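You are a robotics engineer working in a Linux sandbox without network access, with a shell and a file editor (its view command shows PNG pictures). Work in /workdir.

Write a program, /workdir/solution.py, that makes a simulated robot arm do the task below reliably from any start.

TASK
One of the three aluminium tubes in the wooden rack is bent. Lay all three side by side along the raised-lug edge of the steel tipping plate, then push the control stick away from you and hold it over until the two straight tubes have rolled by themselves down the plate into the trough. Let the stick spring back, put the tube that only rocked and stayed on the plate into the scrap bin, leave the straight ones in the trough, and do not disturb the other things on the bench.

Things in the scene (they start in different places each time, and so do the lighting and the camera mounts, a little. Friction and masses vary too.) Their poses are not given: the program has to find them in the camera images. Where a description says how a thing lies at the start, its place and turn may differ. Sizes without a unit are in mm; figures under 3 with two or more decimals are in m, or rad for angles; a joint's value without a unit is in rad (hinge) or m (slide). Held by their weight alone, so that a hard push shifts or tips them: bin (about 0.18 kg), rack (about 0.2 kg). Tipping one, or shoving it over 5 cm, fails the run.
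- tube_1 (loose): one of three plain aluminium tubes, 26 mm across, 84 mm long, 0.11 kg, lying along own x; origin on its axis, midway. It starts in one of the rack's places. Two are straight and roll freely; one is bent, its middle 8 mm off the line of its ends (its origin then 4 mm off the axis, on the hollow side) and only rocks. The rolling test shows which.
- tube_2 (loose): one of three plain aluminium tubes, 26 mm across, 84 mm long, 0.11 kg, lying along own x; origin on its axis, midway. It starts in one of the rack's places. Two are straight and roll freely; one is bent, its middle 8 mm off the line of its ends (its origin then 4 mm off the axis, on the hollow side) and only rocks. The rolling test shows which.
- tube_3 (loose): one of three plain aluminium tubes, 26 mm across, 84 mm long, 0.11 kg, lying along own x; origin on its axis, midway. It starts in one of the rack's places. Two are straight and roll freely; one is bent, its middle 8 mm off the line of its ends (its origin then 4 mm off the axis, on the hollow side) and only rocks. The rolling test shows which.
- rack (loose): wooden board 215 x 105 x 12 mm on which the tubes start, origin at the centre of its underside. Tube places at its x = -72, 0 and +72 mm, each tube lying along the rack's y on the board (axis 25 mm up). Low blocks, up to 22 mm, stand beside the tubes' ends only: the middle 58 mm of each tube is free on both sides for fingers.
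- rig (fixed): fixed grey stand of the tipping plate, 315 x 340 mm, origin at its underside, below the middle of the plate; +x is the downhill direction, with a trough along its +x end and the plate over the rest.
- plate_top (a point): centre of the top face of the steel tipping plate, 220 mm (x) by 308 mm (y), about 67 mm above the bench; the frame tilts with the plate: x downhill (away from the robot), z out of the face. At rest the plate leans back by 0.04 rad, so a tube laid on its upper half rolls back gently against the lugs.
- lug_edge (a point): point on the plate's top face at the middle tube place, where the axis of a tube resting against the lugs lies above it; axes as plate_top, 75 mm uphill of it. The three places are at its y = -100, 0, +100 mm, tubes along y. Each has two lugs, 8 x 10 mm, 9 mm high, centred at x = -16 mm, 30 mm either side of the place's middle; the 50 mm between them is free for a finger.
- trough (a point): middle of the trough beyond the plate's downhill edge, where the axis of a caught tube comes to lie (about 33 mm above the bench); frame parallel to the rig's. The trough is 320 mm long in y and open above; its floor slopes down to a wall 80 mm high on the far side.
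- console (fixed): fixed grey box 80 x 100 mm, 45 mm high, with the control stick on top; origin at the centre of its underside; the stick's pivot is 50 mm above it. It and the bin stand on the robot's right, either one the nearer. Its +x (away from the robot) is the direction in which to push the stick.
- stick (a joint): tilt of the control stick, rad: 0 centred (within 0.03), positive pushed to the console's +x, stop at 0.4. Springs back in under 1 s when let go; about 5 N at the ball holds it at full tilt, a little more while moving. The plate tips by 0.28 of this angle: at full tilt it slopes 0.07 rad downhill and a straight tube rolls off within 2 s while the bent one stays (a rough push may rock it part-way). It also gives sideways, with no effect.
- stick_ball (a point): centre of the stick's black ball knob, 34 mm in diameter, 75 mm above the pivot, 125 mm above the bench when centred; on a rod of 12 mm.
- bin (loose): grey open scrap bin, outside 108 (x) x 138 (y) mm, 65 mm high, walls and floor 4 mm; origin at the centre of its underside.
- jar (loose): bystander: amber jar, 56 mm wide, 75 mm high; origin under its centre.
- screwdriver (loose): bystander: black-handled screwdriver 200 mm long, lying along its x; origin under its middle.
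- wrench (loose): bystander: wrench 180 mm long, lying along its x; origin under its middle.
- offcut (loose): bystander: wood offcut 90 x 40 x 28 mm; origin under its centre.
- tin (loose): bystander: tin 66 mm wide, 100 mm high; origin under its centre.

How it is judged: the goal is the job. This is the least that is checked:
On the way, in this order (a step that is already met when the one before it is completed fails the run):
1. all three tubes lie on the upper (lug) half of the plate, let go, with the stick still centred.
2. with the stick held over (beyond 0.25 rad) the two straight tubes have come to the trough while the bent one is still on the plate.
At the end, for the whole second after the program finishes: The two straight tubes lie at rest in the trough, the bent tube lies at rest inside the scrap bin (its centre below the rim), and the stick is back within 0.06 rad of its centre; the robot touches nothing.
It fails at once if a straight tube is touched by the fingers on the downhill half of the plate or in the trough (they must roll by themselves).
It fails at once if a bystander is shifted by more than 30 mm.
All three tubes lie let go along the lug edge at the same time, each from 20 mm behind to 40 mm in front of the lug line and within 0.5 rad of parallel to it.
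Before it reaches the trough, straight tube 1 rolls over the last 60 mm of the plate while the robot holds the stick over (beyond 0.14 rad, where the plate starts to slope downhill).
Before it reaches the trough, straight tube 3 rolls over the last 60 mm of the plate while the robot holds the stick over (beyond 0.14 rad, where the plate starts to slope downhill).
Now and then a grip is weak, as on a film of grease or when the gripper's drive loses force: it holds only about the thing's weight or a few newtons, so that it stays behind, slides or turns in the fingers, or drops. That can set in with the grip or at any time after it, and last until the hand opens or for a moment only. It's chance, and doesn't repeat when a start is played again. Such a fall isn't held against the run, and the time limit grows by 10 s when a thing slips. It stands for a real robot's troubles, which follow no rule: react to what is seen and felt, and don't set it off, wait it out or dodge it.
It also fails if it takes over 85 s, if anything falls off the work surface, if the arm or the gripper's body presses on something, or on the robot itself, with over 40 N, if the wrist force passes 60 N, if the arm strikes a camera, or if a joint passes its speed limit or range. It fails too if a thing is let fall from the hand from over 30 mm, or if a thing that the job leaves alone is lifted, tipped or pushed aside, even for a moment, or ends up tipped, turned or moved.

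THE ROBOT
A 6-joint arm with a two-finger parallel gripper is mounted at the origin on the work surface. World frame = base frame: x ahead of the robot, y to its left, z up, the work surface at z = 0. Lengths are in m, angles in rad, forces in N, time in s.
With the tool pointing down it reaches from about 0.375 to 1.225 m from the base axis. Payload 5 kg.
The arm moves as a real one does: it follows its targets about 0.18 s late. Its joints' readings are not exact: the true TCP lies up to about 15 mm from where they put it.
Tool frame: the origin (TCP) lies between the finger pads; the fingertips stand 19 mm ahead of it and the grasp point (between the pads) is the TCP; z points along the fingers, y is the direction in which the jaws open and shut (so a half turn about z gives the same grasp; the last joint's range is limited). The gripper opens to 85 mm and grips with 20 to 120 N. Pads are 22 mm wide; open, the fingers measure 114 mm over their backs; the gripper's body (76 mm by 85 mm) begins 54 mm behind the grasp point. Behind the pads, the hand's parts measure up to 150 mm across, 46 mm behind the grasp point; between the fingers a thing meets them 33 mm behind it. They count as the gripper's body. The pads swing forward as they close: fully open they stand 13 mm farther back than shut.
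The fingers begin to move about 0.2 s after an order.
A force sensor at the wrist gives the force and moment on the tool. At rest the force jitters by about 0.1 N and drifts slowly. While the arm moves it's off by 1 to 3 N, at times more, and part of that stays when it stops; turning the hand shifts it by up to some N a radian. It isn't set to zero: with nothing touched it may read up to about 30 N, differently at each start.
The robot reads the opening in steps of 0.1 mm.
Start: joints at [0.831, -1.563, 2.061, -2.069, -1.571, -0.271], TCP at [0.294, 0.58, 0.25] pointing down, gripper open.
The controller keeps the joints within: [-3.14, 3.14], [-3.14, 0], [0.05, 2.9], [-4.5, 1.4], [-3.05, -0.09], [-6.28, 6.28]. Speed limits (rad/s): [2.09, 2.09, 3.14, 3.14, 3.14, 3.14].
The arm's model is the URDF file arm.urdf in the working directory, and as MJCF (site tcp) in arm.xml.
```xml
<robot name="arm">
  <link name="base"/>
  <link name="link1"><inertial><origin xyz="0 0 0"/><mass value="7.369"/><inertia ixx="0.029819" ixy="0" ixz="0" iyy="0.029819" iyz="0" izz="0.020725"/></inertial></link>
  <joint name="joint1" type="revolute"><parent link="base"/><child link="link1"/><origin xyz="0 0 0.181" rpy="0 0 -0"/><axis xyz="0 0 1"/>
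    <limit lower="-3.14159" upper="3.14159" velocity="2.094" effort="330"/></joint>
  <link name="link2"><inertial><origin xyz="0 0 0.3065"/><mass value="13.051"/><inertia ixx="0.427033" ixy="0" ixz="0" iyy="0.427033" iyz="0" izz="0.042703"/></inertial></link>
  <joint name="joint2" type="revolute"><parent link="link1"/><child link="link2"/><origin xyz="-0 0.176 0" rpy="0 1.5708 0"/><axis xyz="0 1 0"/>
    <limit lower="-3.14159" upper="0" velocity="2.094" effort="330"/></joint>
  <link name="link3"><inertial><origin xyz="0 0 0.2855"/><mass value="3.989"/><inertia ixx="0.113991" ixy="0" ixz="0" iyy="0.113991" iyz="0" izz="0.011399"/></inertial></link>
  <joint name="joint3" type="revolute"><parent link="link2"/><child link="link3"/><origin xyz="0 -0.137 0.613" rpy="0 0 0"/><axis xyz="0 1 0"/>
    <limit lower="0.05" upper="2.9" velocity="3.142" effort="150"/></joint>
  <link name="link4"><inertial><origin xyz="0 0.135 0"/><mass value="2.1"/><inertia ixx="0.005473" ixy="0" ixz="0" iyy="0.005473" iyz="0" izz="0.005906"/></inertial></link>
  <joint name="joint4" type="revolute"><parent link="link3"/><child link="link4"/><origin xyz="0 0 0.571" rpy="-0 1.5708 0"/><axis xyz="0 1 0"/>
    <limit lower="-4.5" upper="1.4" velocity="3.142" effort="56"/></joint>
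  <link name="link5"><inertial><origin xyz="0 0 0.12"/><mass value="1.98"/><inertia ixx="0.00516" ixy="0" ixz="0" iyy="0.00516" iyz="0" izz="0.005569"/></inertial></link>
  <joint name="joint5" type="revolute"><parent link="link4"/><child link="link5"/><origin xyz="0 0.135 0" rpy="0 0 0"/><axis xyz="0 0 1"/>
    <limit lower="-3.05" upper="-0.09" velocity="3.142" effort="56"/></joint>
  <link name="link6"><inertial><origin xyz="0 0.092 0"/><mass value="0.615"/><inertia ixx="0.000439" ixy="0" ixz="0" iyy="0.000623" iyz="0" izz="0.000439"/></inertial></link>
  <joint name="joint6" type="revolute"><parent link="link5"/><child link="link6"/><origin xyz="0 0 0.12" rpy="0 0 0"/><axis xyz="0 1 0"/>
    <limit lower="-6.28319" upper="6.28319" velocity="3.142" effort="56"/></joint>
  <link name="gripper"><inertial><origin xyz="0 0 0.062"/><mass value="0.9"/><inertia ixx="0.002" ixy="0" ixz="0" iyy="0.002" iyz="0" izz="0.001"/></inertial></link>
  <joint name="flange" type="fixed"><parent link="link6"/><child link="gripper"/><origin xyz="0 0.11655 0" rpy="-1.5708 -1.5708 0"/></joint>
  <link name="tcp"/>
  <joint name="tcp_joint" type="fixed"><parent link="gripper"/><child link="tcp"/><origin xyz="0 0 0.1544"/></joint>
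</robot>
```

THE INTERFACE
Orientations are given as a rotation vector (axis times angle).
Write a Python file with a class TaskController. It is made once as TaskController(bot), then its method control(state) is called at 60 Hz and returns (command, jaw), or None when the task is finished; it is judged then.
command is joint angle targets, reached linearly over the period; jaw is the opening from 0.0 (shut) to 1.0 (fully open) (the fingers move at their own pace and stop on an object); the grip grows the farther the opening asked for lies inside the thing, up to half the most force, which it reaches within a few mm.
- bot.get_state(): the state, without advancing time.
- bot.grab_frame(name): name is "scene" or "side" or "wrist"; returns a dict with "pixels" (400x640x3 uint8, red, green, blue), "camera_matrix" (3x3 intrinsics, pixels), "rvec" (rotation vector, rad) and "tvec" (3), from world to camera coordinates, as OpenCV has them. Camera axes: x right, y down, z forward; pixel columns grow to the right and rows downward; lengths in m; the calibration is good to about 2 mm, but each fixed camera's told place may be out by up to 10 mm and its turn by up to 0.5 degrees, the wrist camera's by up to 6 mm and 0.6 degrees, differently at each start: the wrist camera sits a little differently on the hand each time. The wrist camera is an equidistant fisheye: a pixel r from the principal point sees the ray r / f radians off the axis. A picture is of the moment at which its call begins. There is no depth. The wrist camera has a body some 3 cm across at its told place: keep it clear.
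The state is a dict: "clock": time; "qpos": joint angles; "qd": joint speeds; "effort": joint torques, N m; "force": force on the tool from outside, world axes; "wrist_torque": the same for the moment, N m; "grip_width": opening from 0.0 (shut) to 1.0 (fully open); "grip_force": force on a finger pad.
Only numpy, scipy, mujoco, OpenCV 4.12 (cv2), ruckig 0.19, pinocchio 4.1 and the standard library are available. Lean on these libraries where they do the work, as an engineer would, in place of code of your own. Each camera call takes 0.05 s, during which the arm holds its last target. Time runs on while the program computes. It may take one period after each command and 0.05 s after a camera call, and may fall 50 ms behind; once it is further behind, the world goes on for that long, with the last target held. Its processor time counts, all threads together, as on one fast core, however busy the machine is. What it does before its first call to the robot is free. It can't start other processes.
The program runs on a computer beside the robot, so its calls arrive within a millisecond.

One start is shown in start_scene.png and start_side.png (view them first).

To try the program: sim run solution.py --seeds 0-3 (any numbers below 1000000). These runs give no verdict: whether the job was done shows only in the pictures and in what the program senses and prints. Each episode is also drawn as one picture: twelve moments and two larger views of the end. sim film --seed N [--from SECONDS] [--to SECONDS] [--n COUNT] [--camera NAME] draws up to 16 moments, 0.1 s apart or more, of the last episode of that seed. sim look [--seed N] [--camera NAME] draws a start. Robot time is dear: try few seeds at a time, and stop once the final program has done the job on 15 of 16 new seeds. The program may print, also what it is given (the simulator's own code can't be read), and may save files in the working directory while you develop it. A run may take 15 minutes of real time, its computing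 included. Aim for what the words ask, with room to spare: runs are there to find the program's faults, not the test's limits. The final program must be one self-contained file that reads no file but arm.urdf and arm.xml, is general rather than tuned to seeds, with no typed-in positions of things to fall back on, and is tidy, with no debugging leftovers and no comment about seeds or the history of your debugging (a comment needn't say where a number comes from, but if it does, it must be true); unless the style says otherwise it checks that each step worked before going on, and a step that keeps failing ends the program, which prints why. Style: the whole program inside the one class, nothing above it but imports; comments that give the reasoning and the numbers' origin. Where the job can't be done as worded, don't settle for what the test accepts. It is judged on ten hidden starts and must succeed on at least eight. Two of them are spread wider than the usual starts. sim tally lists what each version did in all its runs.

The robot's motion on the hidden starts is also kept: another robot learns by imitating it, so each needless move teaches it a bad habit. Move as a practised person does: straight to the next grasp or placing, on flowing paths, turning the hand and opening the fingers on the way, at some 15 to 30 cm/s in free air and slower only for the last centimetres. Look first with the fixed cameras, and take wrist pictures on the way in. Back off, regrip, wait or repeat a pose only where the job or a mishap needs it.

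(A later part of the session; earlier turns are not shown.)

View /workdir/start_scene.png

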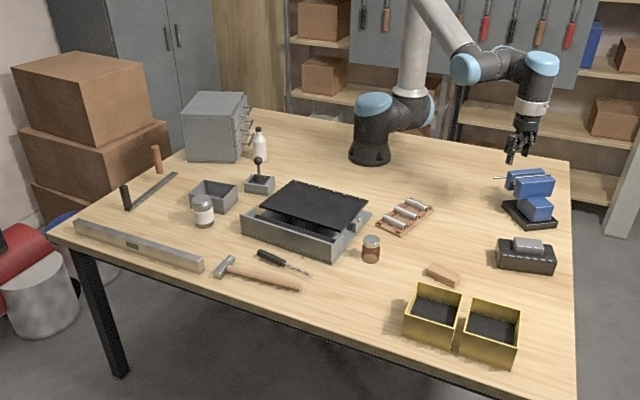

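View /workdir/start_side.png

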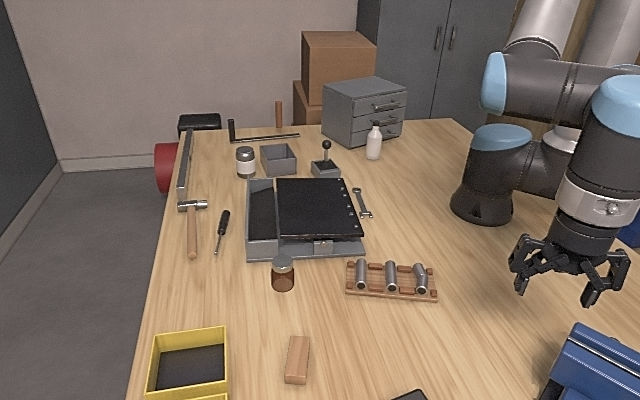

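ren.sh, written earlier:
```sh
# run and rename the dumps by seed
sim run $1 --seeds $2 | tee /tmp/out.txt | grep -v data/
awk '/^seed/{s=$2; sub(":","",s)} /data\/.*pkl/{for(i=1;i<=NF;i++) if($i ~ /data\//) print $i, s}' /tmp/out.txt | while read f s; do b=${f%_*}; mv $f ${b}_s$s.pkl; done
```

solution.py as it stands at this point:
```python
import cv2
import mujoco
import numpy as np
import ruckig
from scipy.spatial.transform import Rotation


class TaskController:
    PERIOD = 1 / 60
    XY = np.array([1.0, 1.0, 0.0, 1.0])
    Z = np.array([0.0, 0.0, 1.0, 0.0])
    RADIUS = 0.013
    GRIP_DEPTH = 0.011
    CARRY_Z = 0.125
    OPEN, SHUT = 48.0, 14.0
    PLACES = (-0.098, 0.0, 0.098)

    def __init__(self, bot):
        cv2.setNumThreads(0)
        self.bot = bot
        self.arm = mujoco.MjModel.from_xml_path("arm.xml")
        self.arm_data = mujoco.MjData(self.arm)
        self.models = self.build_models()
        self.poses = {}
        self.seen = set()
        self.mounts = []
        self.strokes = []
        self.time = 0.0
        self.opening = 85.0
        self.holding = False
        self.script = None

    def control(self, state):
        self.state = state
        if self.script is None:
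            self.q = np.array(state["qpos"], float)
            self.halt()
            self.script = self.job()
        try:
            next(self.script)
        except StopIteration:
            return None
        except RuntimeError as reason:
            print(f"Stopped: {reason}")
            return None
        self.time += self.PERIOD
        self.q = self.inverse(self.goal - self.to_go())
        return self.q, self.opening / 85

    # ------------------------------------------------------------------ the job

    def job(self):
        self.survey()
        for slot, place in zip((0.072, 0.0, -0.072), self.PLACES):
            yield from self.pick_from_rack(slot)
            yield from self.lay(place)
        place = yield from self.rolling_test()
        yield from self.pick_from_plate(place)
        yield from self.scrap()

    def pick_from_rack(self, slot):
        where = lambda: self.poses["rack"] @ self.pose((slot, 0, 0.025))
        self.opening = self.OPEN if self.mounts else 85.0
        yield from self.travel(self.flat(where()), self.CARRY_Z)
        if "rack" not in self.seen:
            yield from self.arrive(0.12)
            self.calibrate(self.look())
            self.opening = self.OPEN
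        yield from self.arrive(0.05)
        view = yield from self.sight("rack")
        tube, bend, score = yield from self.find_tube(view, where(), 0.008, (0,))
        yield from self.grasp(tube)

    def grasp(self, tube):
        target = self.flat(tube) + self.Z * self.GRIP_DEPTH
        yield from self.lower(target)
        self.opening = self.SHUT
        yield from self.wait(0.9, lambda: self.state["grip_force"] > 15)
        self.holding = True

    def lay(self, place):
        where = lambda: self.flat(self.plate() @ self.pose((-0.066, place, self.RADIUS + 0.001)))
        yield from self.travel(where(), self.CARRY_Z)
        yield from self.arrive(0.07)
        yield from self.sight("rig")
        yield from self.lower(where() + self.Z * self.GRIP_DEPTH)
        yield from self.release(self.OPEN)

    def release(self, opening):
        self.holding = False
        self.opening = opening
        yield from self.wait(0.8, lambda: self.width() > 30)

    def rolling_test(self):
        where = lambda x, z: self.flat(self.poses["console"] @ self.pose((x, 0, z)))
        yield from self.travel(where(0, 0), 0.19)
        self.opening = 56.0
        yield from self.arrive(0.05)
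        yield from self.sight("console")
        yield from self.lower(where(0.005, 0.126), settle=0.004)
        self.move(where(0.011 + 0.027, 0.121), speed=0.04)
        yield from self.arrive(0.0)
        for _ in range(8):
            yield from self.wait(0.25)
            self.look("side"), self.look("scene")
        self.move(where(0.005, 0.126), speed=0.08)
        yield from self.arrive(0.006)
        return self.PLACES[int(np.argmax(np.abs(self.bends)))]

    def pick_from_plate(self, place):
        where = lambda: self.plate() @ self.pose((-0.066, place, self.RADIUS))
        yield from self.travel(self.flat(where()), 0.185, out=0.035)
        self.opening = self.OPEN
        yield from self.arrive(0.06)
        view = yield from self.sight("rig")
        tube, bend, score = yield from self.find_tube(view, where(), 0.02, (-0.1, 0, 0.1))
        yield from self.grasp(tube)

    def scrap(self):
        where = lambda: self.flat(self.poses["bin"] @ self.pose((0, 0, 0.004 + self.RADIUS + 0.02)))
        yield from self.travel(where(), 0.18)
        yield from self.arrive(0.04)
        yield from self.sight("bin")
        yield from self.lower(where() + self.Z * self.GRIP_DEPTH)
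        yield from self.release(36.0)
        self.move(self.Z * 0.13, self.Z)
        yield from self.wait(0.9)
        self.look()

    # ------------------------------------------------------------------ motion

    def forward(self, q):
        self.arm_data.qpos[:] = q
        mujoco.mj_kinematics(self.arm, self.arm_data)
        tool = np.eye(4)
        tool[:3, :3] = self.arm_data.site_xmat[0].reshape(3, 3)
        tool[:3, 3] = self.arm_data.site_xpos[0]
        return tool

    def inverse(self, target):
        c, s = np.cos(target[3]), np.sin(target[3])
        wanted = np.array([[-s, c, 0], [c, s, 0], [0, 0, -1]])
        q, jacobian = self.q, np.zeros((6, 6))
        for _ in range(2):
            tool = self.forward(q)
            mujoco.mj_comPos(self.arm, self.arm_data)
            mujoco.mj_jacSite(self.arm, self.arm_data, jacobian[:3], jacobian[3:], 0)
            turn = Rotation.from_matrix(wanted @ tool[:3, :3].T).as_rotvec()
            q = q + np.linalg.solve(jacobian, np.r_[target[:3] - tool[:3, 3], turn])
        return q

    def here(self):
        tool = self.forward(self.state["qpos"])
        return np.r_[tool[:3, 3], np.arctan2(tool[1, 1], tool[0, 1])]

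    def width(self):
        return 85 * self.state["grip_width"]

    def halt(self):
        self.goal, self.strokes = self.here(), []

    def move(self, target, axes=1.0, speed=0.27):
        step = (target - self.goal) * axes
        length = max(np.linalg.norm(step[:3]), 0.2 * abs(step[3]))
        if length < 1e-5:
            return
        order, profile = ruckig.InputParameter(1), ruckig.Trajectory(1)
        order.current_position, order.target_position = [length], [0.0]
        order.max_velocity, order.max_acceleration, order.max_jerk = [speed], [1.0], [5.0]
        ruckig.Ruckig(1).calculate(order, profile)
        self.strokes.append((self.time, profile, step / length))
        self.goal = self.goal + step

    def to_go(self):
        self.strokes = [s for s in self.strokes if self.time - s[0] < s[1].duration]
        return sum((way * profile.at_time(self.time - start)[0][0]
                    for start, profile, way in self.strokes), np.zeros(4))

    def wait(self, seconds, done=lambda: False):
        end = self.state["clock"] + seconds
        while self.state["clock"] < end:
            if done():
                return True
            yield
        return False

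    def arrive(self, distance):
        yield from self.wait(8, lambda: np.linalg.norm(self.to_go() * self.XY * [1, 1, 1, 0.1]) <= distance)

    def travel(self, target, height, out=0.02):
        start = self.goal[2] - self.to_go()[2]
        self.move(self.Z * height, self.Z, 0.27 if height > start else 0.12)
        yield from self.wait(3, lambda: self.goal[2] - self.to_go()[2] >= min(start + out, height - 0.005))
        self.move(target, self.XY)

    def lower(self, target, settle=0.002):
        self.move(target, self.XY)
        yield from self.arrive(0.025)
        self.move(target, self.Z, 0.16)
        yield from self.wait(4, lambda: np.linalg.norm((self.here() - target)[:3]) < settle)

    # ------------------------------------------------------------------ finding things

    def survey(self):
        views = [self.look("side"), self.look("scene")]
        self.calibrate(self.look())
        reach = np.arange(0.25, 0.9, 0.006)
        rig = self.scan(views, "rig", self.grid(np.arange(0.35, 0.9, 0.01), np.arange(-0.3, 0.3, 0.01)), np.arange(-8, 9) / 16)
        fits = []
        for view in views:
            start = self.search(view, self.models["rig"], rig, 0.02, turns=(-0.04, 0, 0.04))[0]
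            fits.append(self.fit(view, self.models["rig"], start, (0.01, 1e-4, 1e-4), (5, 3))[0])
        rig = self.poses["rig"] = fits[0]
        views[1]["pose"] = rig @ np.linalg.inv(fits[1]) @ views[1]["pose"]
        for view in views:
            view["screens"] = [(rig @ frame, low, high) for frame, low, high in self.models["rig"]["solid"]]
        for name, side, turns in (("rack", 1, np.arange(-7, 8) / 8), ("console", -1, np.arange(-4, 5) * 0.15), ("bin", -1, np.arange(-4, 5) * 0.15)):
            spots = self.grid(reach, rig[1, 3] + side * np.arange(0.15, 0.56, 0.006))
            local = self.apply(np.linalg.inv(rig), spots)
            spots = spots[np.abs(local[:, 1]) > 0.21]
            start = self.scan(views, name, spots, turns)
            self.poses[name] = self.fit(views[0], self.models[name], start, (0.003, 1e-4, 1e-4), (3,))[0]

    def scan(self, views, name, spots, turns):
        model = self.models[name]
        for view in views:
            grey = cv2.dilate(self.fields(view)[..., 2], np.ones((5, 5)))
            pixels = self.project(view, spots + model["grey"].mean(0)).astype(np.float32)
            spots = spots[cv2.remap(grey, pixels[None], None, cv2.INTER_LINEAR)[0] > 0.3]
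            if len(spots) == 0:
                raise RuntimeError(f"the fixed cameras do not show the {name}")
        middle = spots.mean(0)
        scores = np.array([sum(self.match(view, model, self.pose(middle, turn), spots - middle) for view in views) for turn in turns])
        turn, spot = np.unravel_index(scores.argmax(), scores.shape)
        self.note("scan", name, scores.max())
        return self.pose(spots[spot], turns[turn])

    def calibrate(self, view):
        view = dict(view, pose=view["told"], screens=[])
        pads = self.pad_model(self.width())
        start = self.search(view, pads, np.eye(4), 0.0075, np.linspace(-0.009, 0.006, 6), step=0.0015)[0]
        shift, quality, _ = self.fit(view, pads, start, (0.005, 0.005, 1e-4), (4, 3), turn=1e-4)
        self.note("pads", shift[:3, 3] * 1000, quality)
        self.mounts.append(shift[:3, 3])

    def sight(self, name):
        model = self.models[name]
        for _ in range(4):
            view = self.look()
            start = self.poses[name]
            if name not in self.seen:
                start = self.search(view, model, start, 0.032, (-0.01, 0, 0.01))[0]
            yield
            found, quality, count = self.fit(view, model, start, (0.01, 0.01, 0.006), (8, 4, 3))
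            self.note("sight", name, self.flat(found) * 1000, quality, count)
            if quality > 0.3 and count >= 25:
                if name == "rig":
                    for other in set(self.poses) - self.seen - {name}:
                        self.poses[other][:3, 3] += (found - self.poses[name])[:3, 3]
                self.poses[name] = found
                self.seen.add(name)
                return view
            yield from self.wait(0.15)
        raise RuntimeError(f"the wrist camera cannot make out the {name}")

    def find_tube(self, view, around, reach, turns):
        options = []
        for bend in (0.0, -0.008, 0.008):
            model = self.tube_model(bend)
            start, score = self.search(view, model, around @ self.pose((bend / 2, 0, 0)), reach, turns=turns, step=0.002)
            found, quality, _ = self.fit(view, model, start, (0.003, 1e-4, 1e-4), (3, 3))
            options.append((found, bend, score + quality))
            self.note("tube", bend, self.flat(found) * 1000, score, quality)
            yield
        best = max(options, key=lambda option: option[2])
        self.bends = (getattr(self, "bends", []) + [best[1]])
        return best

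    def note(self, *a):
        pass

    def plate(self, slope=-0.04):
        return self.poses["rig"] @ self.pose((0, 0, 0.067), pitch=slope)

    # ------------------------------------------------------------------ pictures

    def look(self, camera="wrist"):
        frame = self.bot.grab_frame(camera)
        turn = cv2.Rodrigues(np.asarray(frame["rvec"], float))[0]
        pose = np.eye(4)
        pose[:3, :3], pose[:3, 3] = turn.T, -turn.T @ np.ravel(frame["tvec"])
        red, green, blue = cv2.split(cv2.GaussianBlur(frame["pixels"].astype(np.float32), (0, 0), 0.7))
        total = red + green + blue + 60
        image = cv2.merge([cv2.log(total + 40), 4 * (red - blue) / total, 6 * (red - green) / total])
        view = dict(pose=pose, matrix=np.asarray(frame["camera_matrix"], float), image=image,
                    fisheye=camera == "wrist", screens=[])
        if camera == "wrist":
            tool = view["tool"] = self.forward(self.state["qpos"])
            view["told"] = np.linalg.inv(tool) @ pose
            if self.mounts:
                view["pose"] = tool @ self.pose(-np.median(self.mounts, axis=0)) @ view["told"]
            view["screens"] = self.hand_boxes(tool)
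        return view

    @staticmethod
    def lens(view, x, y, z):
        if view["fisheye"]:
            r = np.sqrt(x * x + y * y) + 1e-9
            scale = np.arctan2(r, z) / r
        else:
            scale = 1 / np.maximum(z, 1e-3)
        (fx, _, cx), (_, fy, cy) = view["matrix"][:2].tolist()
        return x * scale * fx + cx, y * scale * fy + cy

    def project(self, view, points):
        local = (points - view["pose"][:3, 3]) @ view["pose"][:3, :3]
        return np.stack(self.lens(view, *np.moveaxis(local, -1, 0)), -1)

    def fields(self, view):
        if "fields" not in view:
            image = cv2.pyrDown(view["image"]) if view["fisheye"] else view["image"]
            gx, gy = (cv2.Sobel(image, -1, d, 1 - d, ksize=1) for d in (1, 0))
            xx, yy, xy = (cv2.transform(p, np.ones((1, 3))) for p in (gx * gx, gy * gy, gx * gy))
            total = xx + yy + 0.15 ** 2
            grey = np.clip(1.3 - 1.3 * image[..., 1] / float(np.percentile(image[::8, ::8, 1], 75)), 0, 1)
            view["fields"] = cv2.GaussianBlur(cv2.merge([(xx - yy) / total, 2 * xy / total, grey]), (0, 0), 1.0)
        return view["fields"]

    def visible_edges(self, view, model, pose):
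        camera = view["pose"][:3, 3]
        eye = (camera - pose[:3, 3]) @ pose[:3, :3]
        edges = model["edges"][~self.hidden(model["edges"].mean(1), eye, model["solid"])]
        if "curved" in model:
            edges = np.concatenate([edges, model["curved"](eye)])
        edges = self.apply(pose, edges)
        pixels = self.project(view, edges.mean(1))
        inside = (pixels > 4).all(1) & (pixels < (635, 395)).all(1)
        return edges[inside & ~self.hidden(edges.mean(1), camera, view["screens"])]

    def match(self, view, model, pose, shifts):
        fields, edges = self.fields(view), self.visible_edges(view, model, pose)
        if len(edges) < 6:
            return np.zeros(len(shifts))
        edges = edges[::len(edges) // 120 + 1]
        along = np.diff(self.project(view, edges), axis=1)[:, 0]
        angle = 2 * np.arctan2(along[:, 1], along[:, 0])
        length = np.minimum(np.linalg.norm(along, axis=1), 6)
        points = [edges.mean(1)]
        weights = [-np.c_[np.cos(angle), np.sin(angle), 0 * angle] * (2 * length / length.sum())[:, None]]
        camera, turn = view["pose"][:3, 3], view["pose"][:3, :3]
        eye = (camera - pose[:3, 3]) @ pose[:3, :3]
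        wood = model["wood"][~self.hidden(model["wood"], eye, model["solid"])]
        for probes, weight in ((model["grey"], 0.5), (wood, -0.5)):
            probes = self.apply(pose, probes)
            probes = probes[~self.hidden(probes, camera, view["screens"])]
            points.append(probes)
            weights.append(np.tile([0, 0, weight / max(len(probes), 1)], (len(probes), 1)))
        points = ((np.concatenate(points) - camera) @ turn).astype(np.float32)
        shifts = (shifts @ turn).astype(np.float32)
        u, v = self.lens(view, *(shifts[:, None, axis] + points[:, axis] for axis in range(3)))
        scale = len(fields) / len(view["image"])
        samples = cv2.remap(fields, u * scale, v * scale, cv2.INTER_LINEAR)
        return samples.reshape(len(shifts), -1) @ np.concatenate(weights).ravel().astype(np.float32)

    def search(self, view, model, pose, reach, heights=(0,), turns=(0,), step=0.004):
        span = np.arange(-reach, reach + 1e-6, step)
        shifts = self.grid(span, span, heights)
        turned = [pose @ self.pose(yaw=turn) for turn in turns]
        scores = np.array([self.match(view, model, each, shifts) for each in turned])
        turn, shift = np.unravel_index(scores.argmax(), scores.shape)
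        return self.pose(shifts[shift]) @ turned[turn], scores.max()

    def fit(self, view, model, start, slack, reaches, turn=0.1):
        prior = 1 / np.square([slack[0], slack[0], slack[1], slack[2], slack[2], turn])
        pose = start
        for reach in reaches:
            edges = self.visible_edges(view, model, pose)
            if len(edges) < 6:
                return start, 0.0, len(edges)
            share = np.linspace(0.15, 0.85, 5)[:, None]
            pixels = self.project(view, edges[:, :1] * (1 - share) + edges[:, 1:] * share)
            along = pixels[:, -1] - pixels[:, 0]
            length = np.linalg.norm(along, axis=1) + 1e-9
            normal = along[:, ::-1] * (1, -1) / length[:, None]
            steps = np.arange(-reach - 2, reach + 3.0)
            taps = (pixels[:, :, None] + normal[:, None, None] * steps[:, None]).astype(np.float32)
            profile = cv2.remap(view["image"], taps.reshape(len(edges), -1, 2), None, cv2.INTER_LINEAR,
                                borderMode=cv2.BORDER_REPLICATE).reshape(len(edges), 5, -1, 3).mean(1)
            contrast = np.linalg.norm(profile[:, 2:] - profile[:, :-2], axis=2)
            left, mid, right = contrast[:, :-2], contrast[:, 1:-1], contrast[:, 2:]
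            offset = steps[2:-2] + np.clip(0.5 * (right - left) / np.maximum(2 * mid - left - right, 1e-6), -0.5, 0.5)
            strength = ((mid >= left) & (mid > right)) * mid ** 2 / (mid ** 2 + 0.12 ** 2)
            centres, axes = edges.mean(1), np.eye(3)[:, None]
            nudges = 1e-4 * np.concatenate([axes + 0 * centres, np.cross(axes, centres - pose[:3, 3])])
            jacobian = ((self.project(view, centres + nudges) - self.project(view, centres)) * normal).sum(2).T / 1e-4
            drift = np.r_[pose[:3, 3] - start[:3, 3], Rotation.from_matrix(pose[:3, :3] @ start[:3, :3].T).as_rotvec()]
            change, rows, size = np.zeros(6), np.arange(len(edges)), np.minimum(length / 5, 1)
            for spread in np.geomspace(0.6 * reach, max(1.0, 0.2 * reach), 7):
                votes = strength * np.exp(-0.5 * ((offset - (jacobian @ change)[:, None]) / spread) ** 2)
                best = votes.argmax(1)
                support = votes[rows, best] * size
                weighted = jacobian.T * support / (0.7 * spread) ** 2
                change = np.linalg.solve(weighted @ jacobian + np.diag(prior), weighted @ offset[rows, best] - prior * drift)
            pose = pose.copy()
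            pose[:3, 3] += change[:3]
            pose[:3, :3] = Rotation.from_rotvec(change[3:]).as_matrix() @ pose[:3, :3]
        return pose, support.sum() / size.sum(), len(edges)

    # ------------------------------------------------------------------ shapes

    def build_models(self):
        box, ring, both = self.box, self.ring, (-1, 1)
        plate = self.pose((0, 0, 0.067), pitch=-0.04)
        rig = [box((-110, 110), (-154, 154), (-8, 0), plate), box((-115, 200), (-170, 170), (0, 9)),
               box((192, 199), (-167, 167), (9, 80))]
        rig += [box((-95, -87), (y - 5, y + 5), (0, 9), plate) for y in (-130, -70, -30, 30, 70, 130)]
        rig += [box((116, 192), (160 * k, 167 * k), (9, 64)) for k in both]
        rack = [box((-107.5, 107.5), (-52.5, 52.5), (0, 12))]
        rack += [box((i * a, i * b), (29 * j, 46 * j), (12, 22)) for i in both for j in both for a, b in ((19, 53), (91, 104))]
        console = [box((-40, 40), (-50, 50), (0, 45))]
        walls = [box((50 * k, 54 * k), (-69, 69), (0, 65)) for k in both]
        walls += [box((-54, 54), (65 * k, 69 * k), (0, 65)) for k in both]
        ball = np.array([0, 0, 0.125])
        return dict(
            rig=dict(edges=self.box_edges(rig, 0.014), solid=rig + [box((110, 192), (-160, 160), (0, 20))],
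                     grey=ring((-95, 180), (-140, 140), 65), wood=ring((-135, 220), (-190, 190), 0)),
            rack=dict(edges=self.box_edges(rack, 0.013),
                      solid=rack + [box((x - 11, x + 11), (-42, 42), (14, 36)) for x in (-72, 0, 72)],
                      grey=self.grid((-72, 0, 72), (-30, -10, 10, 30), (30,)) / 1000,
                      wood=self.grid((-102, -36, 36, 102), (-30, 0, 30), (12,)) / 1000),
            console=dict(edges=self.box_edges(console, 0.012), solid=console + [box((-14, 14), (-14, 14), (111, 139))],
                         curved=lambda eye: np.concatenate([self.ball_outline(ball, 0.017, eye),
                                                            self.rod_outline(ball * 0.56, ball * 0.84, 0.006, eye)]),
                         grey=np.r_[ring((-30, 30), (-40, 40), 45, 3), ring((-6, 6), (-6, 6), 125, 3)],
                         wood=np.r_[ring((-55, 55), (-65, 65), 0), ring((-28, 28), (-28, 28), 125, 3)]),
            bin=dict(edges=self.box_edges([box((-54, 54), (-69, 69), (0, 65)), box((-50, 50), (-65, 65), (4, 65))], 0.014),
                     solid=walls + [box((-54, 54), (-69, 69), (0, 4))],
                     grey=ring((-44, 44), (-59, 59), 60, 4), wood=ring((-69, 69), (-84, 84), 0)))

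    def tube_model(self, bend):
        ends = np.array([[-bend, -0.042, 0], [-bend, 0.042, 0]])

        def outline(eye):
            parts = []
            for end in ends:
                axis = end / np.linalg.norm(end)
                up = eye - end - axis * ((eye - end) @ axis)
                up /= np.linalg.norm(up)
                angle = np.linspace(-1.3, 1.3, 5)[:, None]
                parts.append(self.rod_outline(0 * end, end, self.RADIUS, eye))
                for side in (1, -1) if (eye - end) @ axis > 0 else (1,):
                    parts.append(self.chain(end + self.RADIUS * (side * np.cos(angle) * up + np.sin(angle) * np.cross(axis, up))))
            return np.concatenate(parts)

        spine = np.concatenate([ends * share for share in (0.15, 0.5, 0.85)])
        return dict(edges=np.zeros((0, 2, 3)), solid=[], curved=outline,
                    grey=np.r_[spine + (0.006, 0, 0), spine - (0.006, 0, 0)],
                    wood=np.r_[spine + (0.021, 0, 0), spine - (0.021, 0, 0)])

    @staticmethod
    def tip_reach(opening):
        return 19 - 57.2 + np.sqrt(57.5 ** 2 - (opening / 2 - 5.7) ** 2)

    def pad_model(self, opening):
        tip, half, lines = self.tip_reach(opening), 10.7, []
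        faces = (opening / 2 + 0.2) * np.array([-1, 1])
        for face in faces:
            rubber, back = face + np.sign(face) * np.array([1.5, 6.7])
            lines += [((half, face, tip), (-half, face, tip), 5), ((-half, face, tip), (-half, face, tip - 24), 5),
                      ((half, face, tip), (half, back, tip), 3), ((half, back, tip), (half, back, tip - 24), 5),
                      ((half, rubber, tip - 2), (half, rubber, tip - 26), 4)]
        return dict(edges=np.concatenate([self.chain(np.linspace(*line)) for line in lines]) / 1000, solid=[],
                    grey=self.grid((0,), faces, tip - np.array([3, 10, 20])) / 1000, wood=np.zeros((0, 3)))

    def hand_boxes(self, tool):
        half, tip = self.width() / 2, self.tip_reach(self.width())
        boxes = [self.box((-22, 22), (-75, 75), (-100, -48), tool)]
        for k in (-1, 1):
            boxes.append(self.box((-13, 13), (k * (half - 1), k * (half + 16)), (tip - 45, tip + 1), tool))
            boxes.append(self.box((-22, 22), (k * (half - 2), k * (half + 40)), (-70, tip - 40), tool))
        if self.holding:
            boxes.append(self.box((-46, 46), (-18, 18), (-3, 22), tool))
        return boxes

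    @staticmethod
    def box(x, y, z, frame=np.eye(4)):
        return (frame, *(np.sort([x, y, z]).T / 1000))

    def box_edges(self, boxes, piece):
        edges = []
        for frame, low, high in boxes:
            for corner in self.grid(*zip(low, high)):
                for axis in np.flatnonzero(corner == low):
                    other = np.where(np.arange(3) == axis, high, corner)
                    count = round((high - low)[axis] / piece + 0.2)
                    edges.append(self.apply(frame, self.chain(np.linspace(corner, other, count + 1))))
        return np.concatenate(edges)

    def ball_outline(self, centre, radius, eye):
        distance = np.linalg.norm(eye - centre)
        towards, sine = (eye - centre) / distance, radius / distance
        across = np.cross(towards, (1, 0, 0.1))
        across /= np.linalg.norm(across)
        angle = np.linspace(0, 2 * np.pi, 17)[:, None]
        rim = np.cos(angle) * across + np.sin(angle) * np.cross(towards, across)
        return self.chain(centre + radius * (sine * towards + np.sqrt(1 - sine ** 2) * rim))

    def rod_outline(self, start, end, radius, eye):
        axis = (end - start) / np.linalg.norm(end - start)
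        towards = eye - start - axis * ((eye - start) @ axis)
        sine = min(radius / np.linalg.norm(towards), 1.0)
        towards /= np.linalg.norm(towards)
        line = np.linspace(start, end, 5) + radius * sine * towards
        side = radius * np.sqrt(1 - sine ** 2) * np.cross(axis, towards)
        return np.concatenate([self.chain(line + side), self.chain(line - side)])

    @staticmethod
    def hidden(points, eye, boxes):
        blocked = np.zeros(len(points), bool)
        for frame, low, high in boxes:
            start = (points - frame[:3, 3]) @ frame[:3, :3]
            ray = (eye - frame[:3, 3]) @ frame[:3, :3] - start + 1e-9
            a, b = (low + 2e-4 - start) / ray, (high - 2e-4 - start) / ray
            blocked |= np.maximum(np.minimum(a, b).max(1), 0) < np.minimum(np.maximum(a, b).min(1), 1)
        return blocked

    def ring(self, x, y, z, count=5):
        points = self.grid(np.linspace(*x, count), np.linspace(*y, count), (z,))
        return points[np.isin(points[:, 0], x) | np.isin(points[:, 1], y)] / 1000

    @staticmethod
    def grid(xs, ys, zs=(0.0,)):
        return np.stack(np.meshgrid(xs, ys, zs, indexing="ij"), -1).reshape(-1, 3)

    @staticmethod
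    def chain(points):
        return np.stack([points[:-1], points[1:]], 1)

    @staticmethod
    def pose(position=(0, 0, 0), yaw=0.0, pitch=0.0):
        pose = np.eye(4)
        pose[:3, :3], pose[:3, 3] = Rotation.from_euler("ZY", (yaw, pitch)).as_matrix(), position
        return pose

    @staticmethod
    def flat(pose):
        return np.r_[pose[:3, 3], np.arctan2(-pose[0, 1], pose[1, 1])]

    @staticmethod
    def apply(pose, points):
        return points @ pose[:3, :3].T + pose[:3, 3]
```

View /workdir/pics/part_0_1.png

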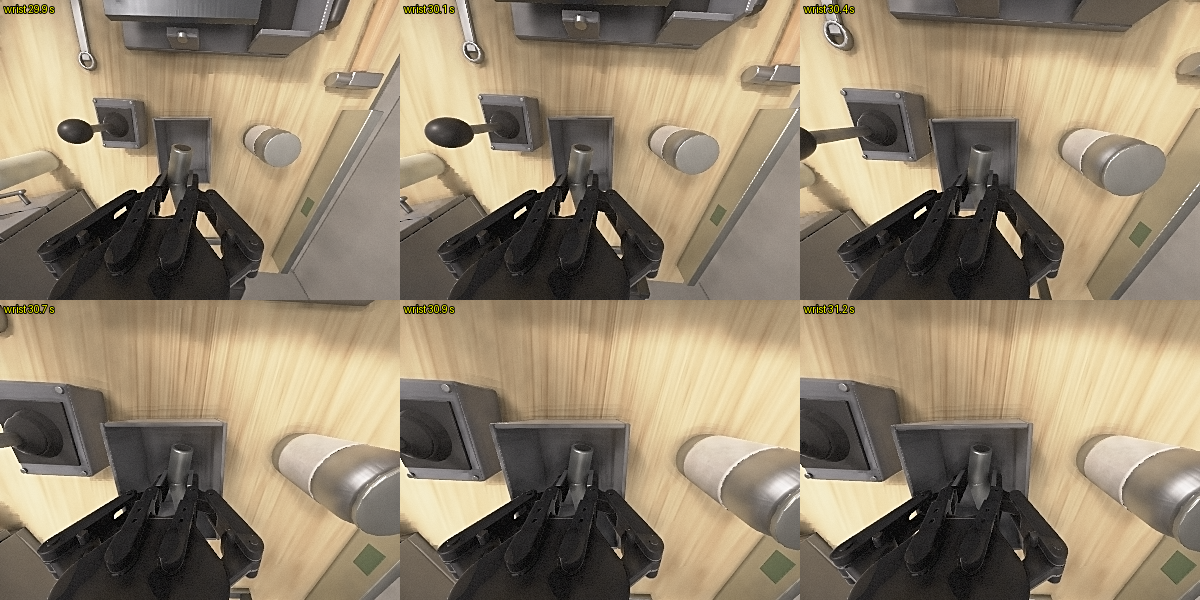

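```bash
cd /workdir; python - <<'E'
s=open('solution.py').read()
a=s.index('    def sight(self'); b=s.index('    def find_tube')
s=s[:a]+'''    def sight(self, name):
        model = self.models[name]
        level_known = "rig" in self.seen
        for _ in range(4):
            view = self.look()
            starts = [self.poses[name]]
            reach = 0.012 if name in self.seen else 0.032
            for height in (0,) if level_known else (-0.012, -0.006, 0, 0.006, 0.012):
                starts.append(self.search(view, model, self.pose((0, 0, height)) @ starts[0], reach, turns=(0,) if name == "rig" else (-0.06, 0, 0.06))[0])
                yield
            fits = []
            for start in starts:
                fits.append(self.fit(view, model, start, (0.01, 3e-4, 5e-4) if level_known else (0.01, 0.01, 0.006), (5, 3, 3)))
                yield
            found, quality, count = max(fits, key=lambda fit: fit[1])
            self.note("sight", name, self.flat(found) * 1000, quality, count, np.array([f[1] for f in fits]) * 100)
            if quality > 0.3 and count >= 25:
                correction = np.eye(4)
                correction[:3, :3] = Rotation.from_rotvec(np.cross(found[:3, 2], (0, 0, 1))).as_matrix()
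                tcp = view["tool"][:3, 3]
                correction[:3, 3] = tcp - correction[:3, :3] @ tcp
                found, view["pose"] = correction @ found, correction @ view["pose"]
                self.note("level", self.flat(found) * 1000, Rotation.from_matrix(correction[:3, :3]).as_rotvec() * 1000)
                if not level_known:
                    for other in set(self.poses) - self.seen - {name}:
                        self.poses[other][:3, 3] += (found - self.poses[name])[:3, 3]
                    if name == "rig":
                        self.mount = np.linalg.inv(view["tool"]) @ view["pose"] @ np.linalg.inv(view["told"])
                self.poses[name] = found
                self.seen.add(name)
                return view
            yield from self.wait(0.15)
        raise RuntimeError(f"the wrist camera cannot make out the {name}")

'''+s[b:]
s=s.replace('''            if self.mounts:
                view["pose"] = tool @ self.pose(-np.median(self.mounts, axis=0)) @ view["told"]
''','''            view["pose"] = tool @ self.mount @ view["told"]
''').replace('''        self.mounts.append(shift[:3, 3])
''','''        self.mounts.append(shift[:3, 3])
        self.mount = self.pose(-np.median(self.mounts, axis=0))
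''').replace("        self.mounts = []\n","        self.mounts = []\n        self.mount = np.eye(4)\n")
open('solution.py','w').write(s)
E
cat > dev/probe.py <<'E'

class TaskController(TaskController):
    def creep(s,tag,way,dist,lim,pred):
        yield from s.wait(.4); f0=s.state['force'].copy(); s.move(s.goal+np.array(way)*dist,speed=.008); rec=[]
        while s.strokes:
            yield
            F=-(s.state['force']-f0)@np.array(way[:3]); rec.append(((s.here()-pred)@np.array(way)*1000,F))
            if F>lim: break
        s.halt(); r=np.array(rec); print(tag,' '.join('%.1f:%.1f'%tuple(r[i:i+6].mean(0)) for i in range(len(r)%6,len(r),6) if r[i:i+6,1].mean()>.7 and (lim<10 or i%12<6 or i>len(r)-30)))
    def job(s):
        s.survey(); s.opening=48.
        w=lambda: s.flat(s.poses['rack']@s.pose((0,0,.025)))
        yield from s.travel(w(),.125); yield from s.arrive(.005); s.calibrate(s.look()); yield from s.sight('rack')
        w=lambda y: s.flat(s.plate()@s.pose((-.05,y,0)))
        yield from s.travel(w(-.098),.125); yield from s.arrive(.06); yield from s.sight('rig')
        for y in(-.098,.098):
            t=w(y)+s.Z*(s.tip_reach(48)/1000+.0012)
            yield from s.travel(t,.11,out=.01); yield from s.lower(t+s.Z*.007); yield from s.creep('plate',(0,0,-1,0),.012,6,t)
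        w=lambda x,z: s.flat(s.poses['console']@s.pose((x,0,z)))
        yield from s.travel(w(0,0),.19); s.opening=56.; yield from s.arrive(.01); yield from s.sight('console')
        yield from s.lower(w(.005,.122)); a=w(0,0)[3]
        yield from s.creep('stick',(np.cos(a),np.sin(a),0,0),.045,12,w(.011,.122))
        s.look('side'); s.move(w(0,.125)); yield from s.wait(.8); s.move(s.Z*.19,s.Z); yield from s.wait(.8); yield from s.sight('console')
E
cat solution.py dev/tail.py dev/probe.py | sed 's/data\/run_/data\/pr_/' > dev/dbgp.py; bash dev/ren.sh dev/dbgp.py 1,4,5,10; python - <<'E'
import pickle
for s in (1,4,5,10): print('\n'.join(n for n in pickle.load(open('data/pr_s%d.pkl'%s,'rb'))['notes'] if 'scan' not in n),'\n')
E
```

```text
seed 1: ran (20.32 s, 0.34 s of it while the program computed)
  peaks (forces smoothed over 0.04 s; joint_speed as a share of its limit): {'wrist_N': 14.93, 'joint_speed': 0.43}
  printed:
    plate -2.8:1.3
    plate -2.7:2.2
    stick 5.9:0.8 7.5:1.1 9.1:1.5 10.7:1.9 12.3:1.9 13.9:2.1 15.5:2.3 17.1:2.5 18.7:2.7 20.3:3.1 21.8:3.3 23.4:3.8 24.9:3.7 26.5:4.3 28.0:4.6 29.5:5.1 30.2:5.6 31.0:6.1 31.7:8.2 32.3:11.0
seed 4: ran (20.17 s, 0.32 s of it while the program computed)
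  peaks (forces smoothed over 0.04 s; joint_speed as a share of its limit): {'wrist_N': 16.41, 'joint_speed': 0.28}
  printed:
    plate -2.4:2.5
    plate -2.4:2.5
    stick 1.4:0.7 3.0:1.1 4.6:1.4 6.2:1.5 7.8:1.8 9.4:2.1 11.0:2.2 12.5:2.5 14.1:2.7 15.7:2.9 17.3:3.1 18.9:3.3 20.5:3.5 22.1:3.9 23.6:4.3 25.1:4.8 26.6:5.0 28.1:5.0 29.6:5.9 30.3:6.4 31.0:8.3 31.6:11.2
seed 5: ran (20.65 s, 0.4 s of it while the program computed)
  peaks (forces smoothed over 0.04 s; joint_speed as a share of its limit): {'wrist_N': 17.48, 'joint_speed': 0.29}
  printed:
    plate -3.3:2.8
    plate -3.5:1.9
    stick 4.4:0.8 6.0:1.2 7.6:1.3 9.2:1.6 10.8:2.0 12.4:2.2 14.0:2.8 15.6:2.5 17.2:2.8 18.8:2.8 20.4:3.3 22.0:3.4 23.5:3.5 25.1:3.8 26.6:4.5 28.1:4.5 29.6:5.0 30.4:5.5 31.1:6.1 31.8:7.9 32.4:10.8
seed 10: ran (19.98 s, 0.27 s of it while the program computed)
  peaks (forces smoothed over 0.04 s; joint_speed as a share of its limit): {'wrist_N': 15.93, 'joint_speed': 0.31}
  printed:
    plate -3.5:1.8
    plate -3.6:1.8
    stick 4.2:0.9 5.8:1.0 7.4:1.4 9.0:1.6 10.6:1.7 12.2:2.3 13.8:2.4 15.4:2.6 16.9:2.7 18.5:2.5 20.1:3.2 21.7:3.1 23.2:3.5 24.8:3.9 26.3:4.1 27.8:4.5 29.3:5.0 30.0:5.5 30.8:6.2 31.4:8.5 32.0:10.9
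seed 1 drawn, picture: /workdir/pics/film_25_1.png
seed 4 drawn, picture: /workdir/pics/film_25_4.png
seed 5 drawn, picture: /workdir/pics/film_25_5.png
seed 10 drawn, picture: /workdir/pics/film_25_10.png
4 run
0.00 pads [-3.  -4.  -3.5] 0.816
1.81 pads [-3.7 -4.4 -2.1] 0.737
2.09 sight rack [447.7 347.2   5.5 433. ] 0.551 131 [33.9 42.9 43.3 54.9 55.  55.1]
2.09 level [446.  347.7   5.  433. ] [ 3.6 13.1  0. ]
3.91 sight rig [547.2  23.9   3.4  93.2] 0.612 156 [45.1 36.  46.1 61.2 46.5 41. ]
3.91 level [546.3  24.8   2.9  93.2] [7.7 7.2 0. ]
10.86 sight console [ 439.1 -303.1    2.7   88.1] 0.505 75 [17.5 50.5]
10.86 level [ 439.1 -303.1    2.7   88.1] [0. 0. 0.]
19.02 sight console [ 438.6 -302.     2.5   96.8] 0.45 68 [45. 45.]
19.02 level [ 438.6 -302.     2.5   96.8] [-0.   0.1  0. ] 

0.00 pads [0.1 0.2 2.6] 0.79
1.67 pads [-0.2  0.   3.1] 0.742
1.95 sight rack [ 458.9  400.     3.6 -292.4] 0.374 165 [36.9 26.1 36.9 36.4 37.4 36.7]
1.95 level [ 458.6  399.1    3.7 -292.4] [-6.  2.  0.]
3.77 sight rig [532.2  62.    3.6 -78.8] 0.653 152 [48.3 39.  56.8 65.3 55.8 41.3]
3.77 level [531.5  62.6   3.1 -78.8] [5.1 5.5 0. ]
10.77 sight console [ 560.3 -242.2    3.1   -1.4] 0.465 56 [22.8 46.5]
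10.77 level [ 560.3 -242.2    3.1   -1.4] [-0.   0.2  0. ]
18.87 sight console [ 559.5 -241.3    2.9   -1. ] 0.448 66 [44.8 44.8]
18.87 level [ 559.5 -241.3    2.9   -1. ] [-0.1  0.1  0. ] 

0.00 pads [3.7 1.5 1.3] 0.686
1.97 pads [ 3.5  1.5 -0. ] 0.695
2.25 sight rack [ 514.3  370.2    4.6 -196.7] 0.496 144 [35.3 30.8 49.5 49.6 49.2 49.5]
2.25 level [ 513.   369.8    4.4 -196.8] [-2.9 10.6  0. ]
4.22 sight rig [513.5  -3.9   2.5 -45.9] 0.677 126 [56.4 38.9 51.8 67.7 53.6 46. ]
4.22 level [512.5  -3.6   2.1 -45.9] [2.2 8.9 0. ]
11.15 sight console [ 550.9 -361.9    2.    70.8] 0.444 55 [23.6 44.4]
11.15 level [ 550.9 -361.9    2.    70.8] [-0.   0.2  0. ]
19.35 sight console [ 550.7 -360.     1.8   67.1] 0.512 66 [51.2 51.2]
19.35 level [ 550.7 -360.     1.8   67.1] [0.  0.1 0. ] 

0.00 pads [-4.3 -3.6  0.1] 0.828
1.65 pads [-4.7 -4.   0.2] 0.759
1.93 sight rack [492.7 402.4   4.   32.5] 0.56 150 [18.7 50.8 55.8 56.  55.7 55.4]
1.93 level [491.6 403.1   3.6  32.5] [4.7 7.8 0. ]
3.78 sight rig [542.6  70.3   2.4 -68.2] 0.627 158 [44.9 39.2 50.5 62.7 41.1 42.5]
3.78 level [542.   70.8   2.1 -68.2] [4.  5.2 0. ]
10.53 sight console [ 566.7 -251.7    2.     7.4] 0.432 54 [24.1 43.2]
10.53 level [ 566.7 -251.7    2.     7.4] [0.  0.2 0. ]
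18.68 sight console [ 566.2 -250.2    1.9    2.3] 0.467 67 [46.7 46.7]
18.68 level [ 566.2 -250.3    1.9    2.3] [-0.   0.1  0. ]
```

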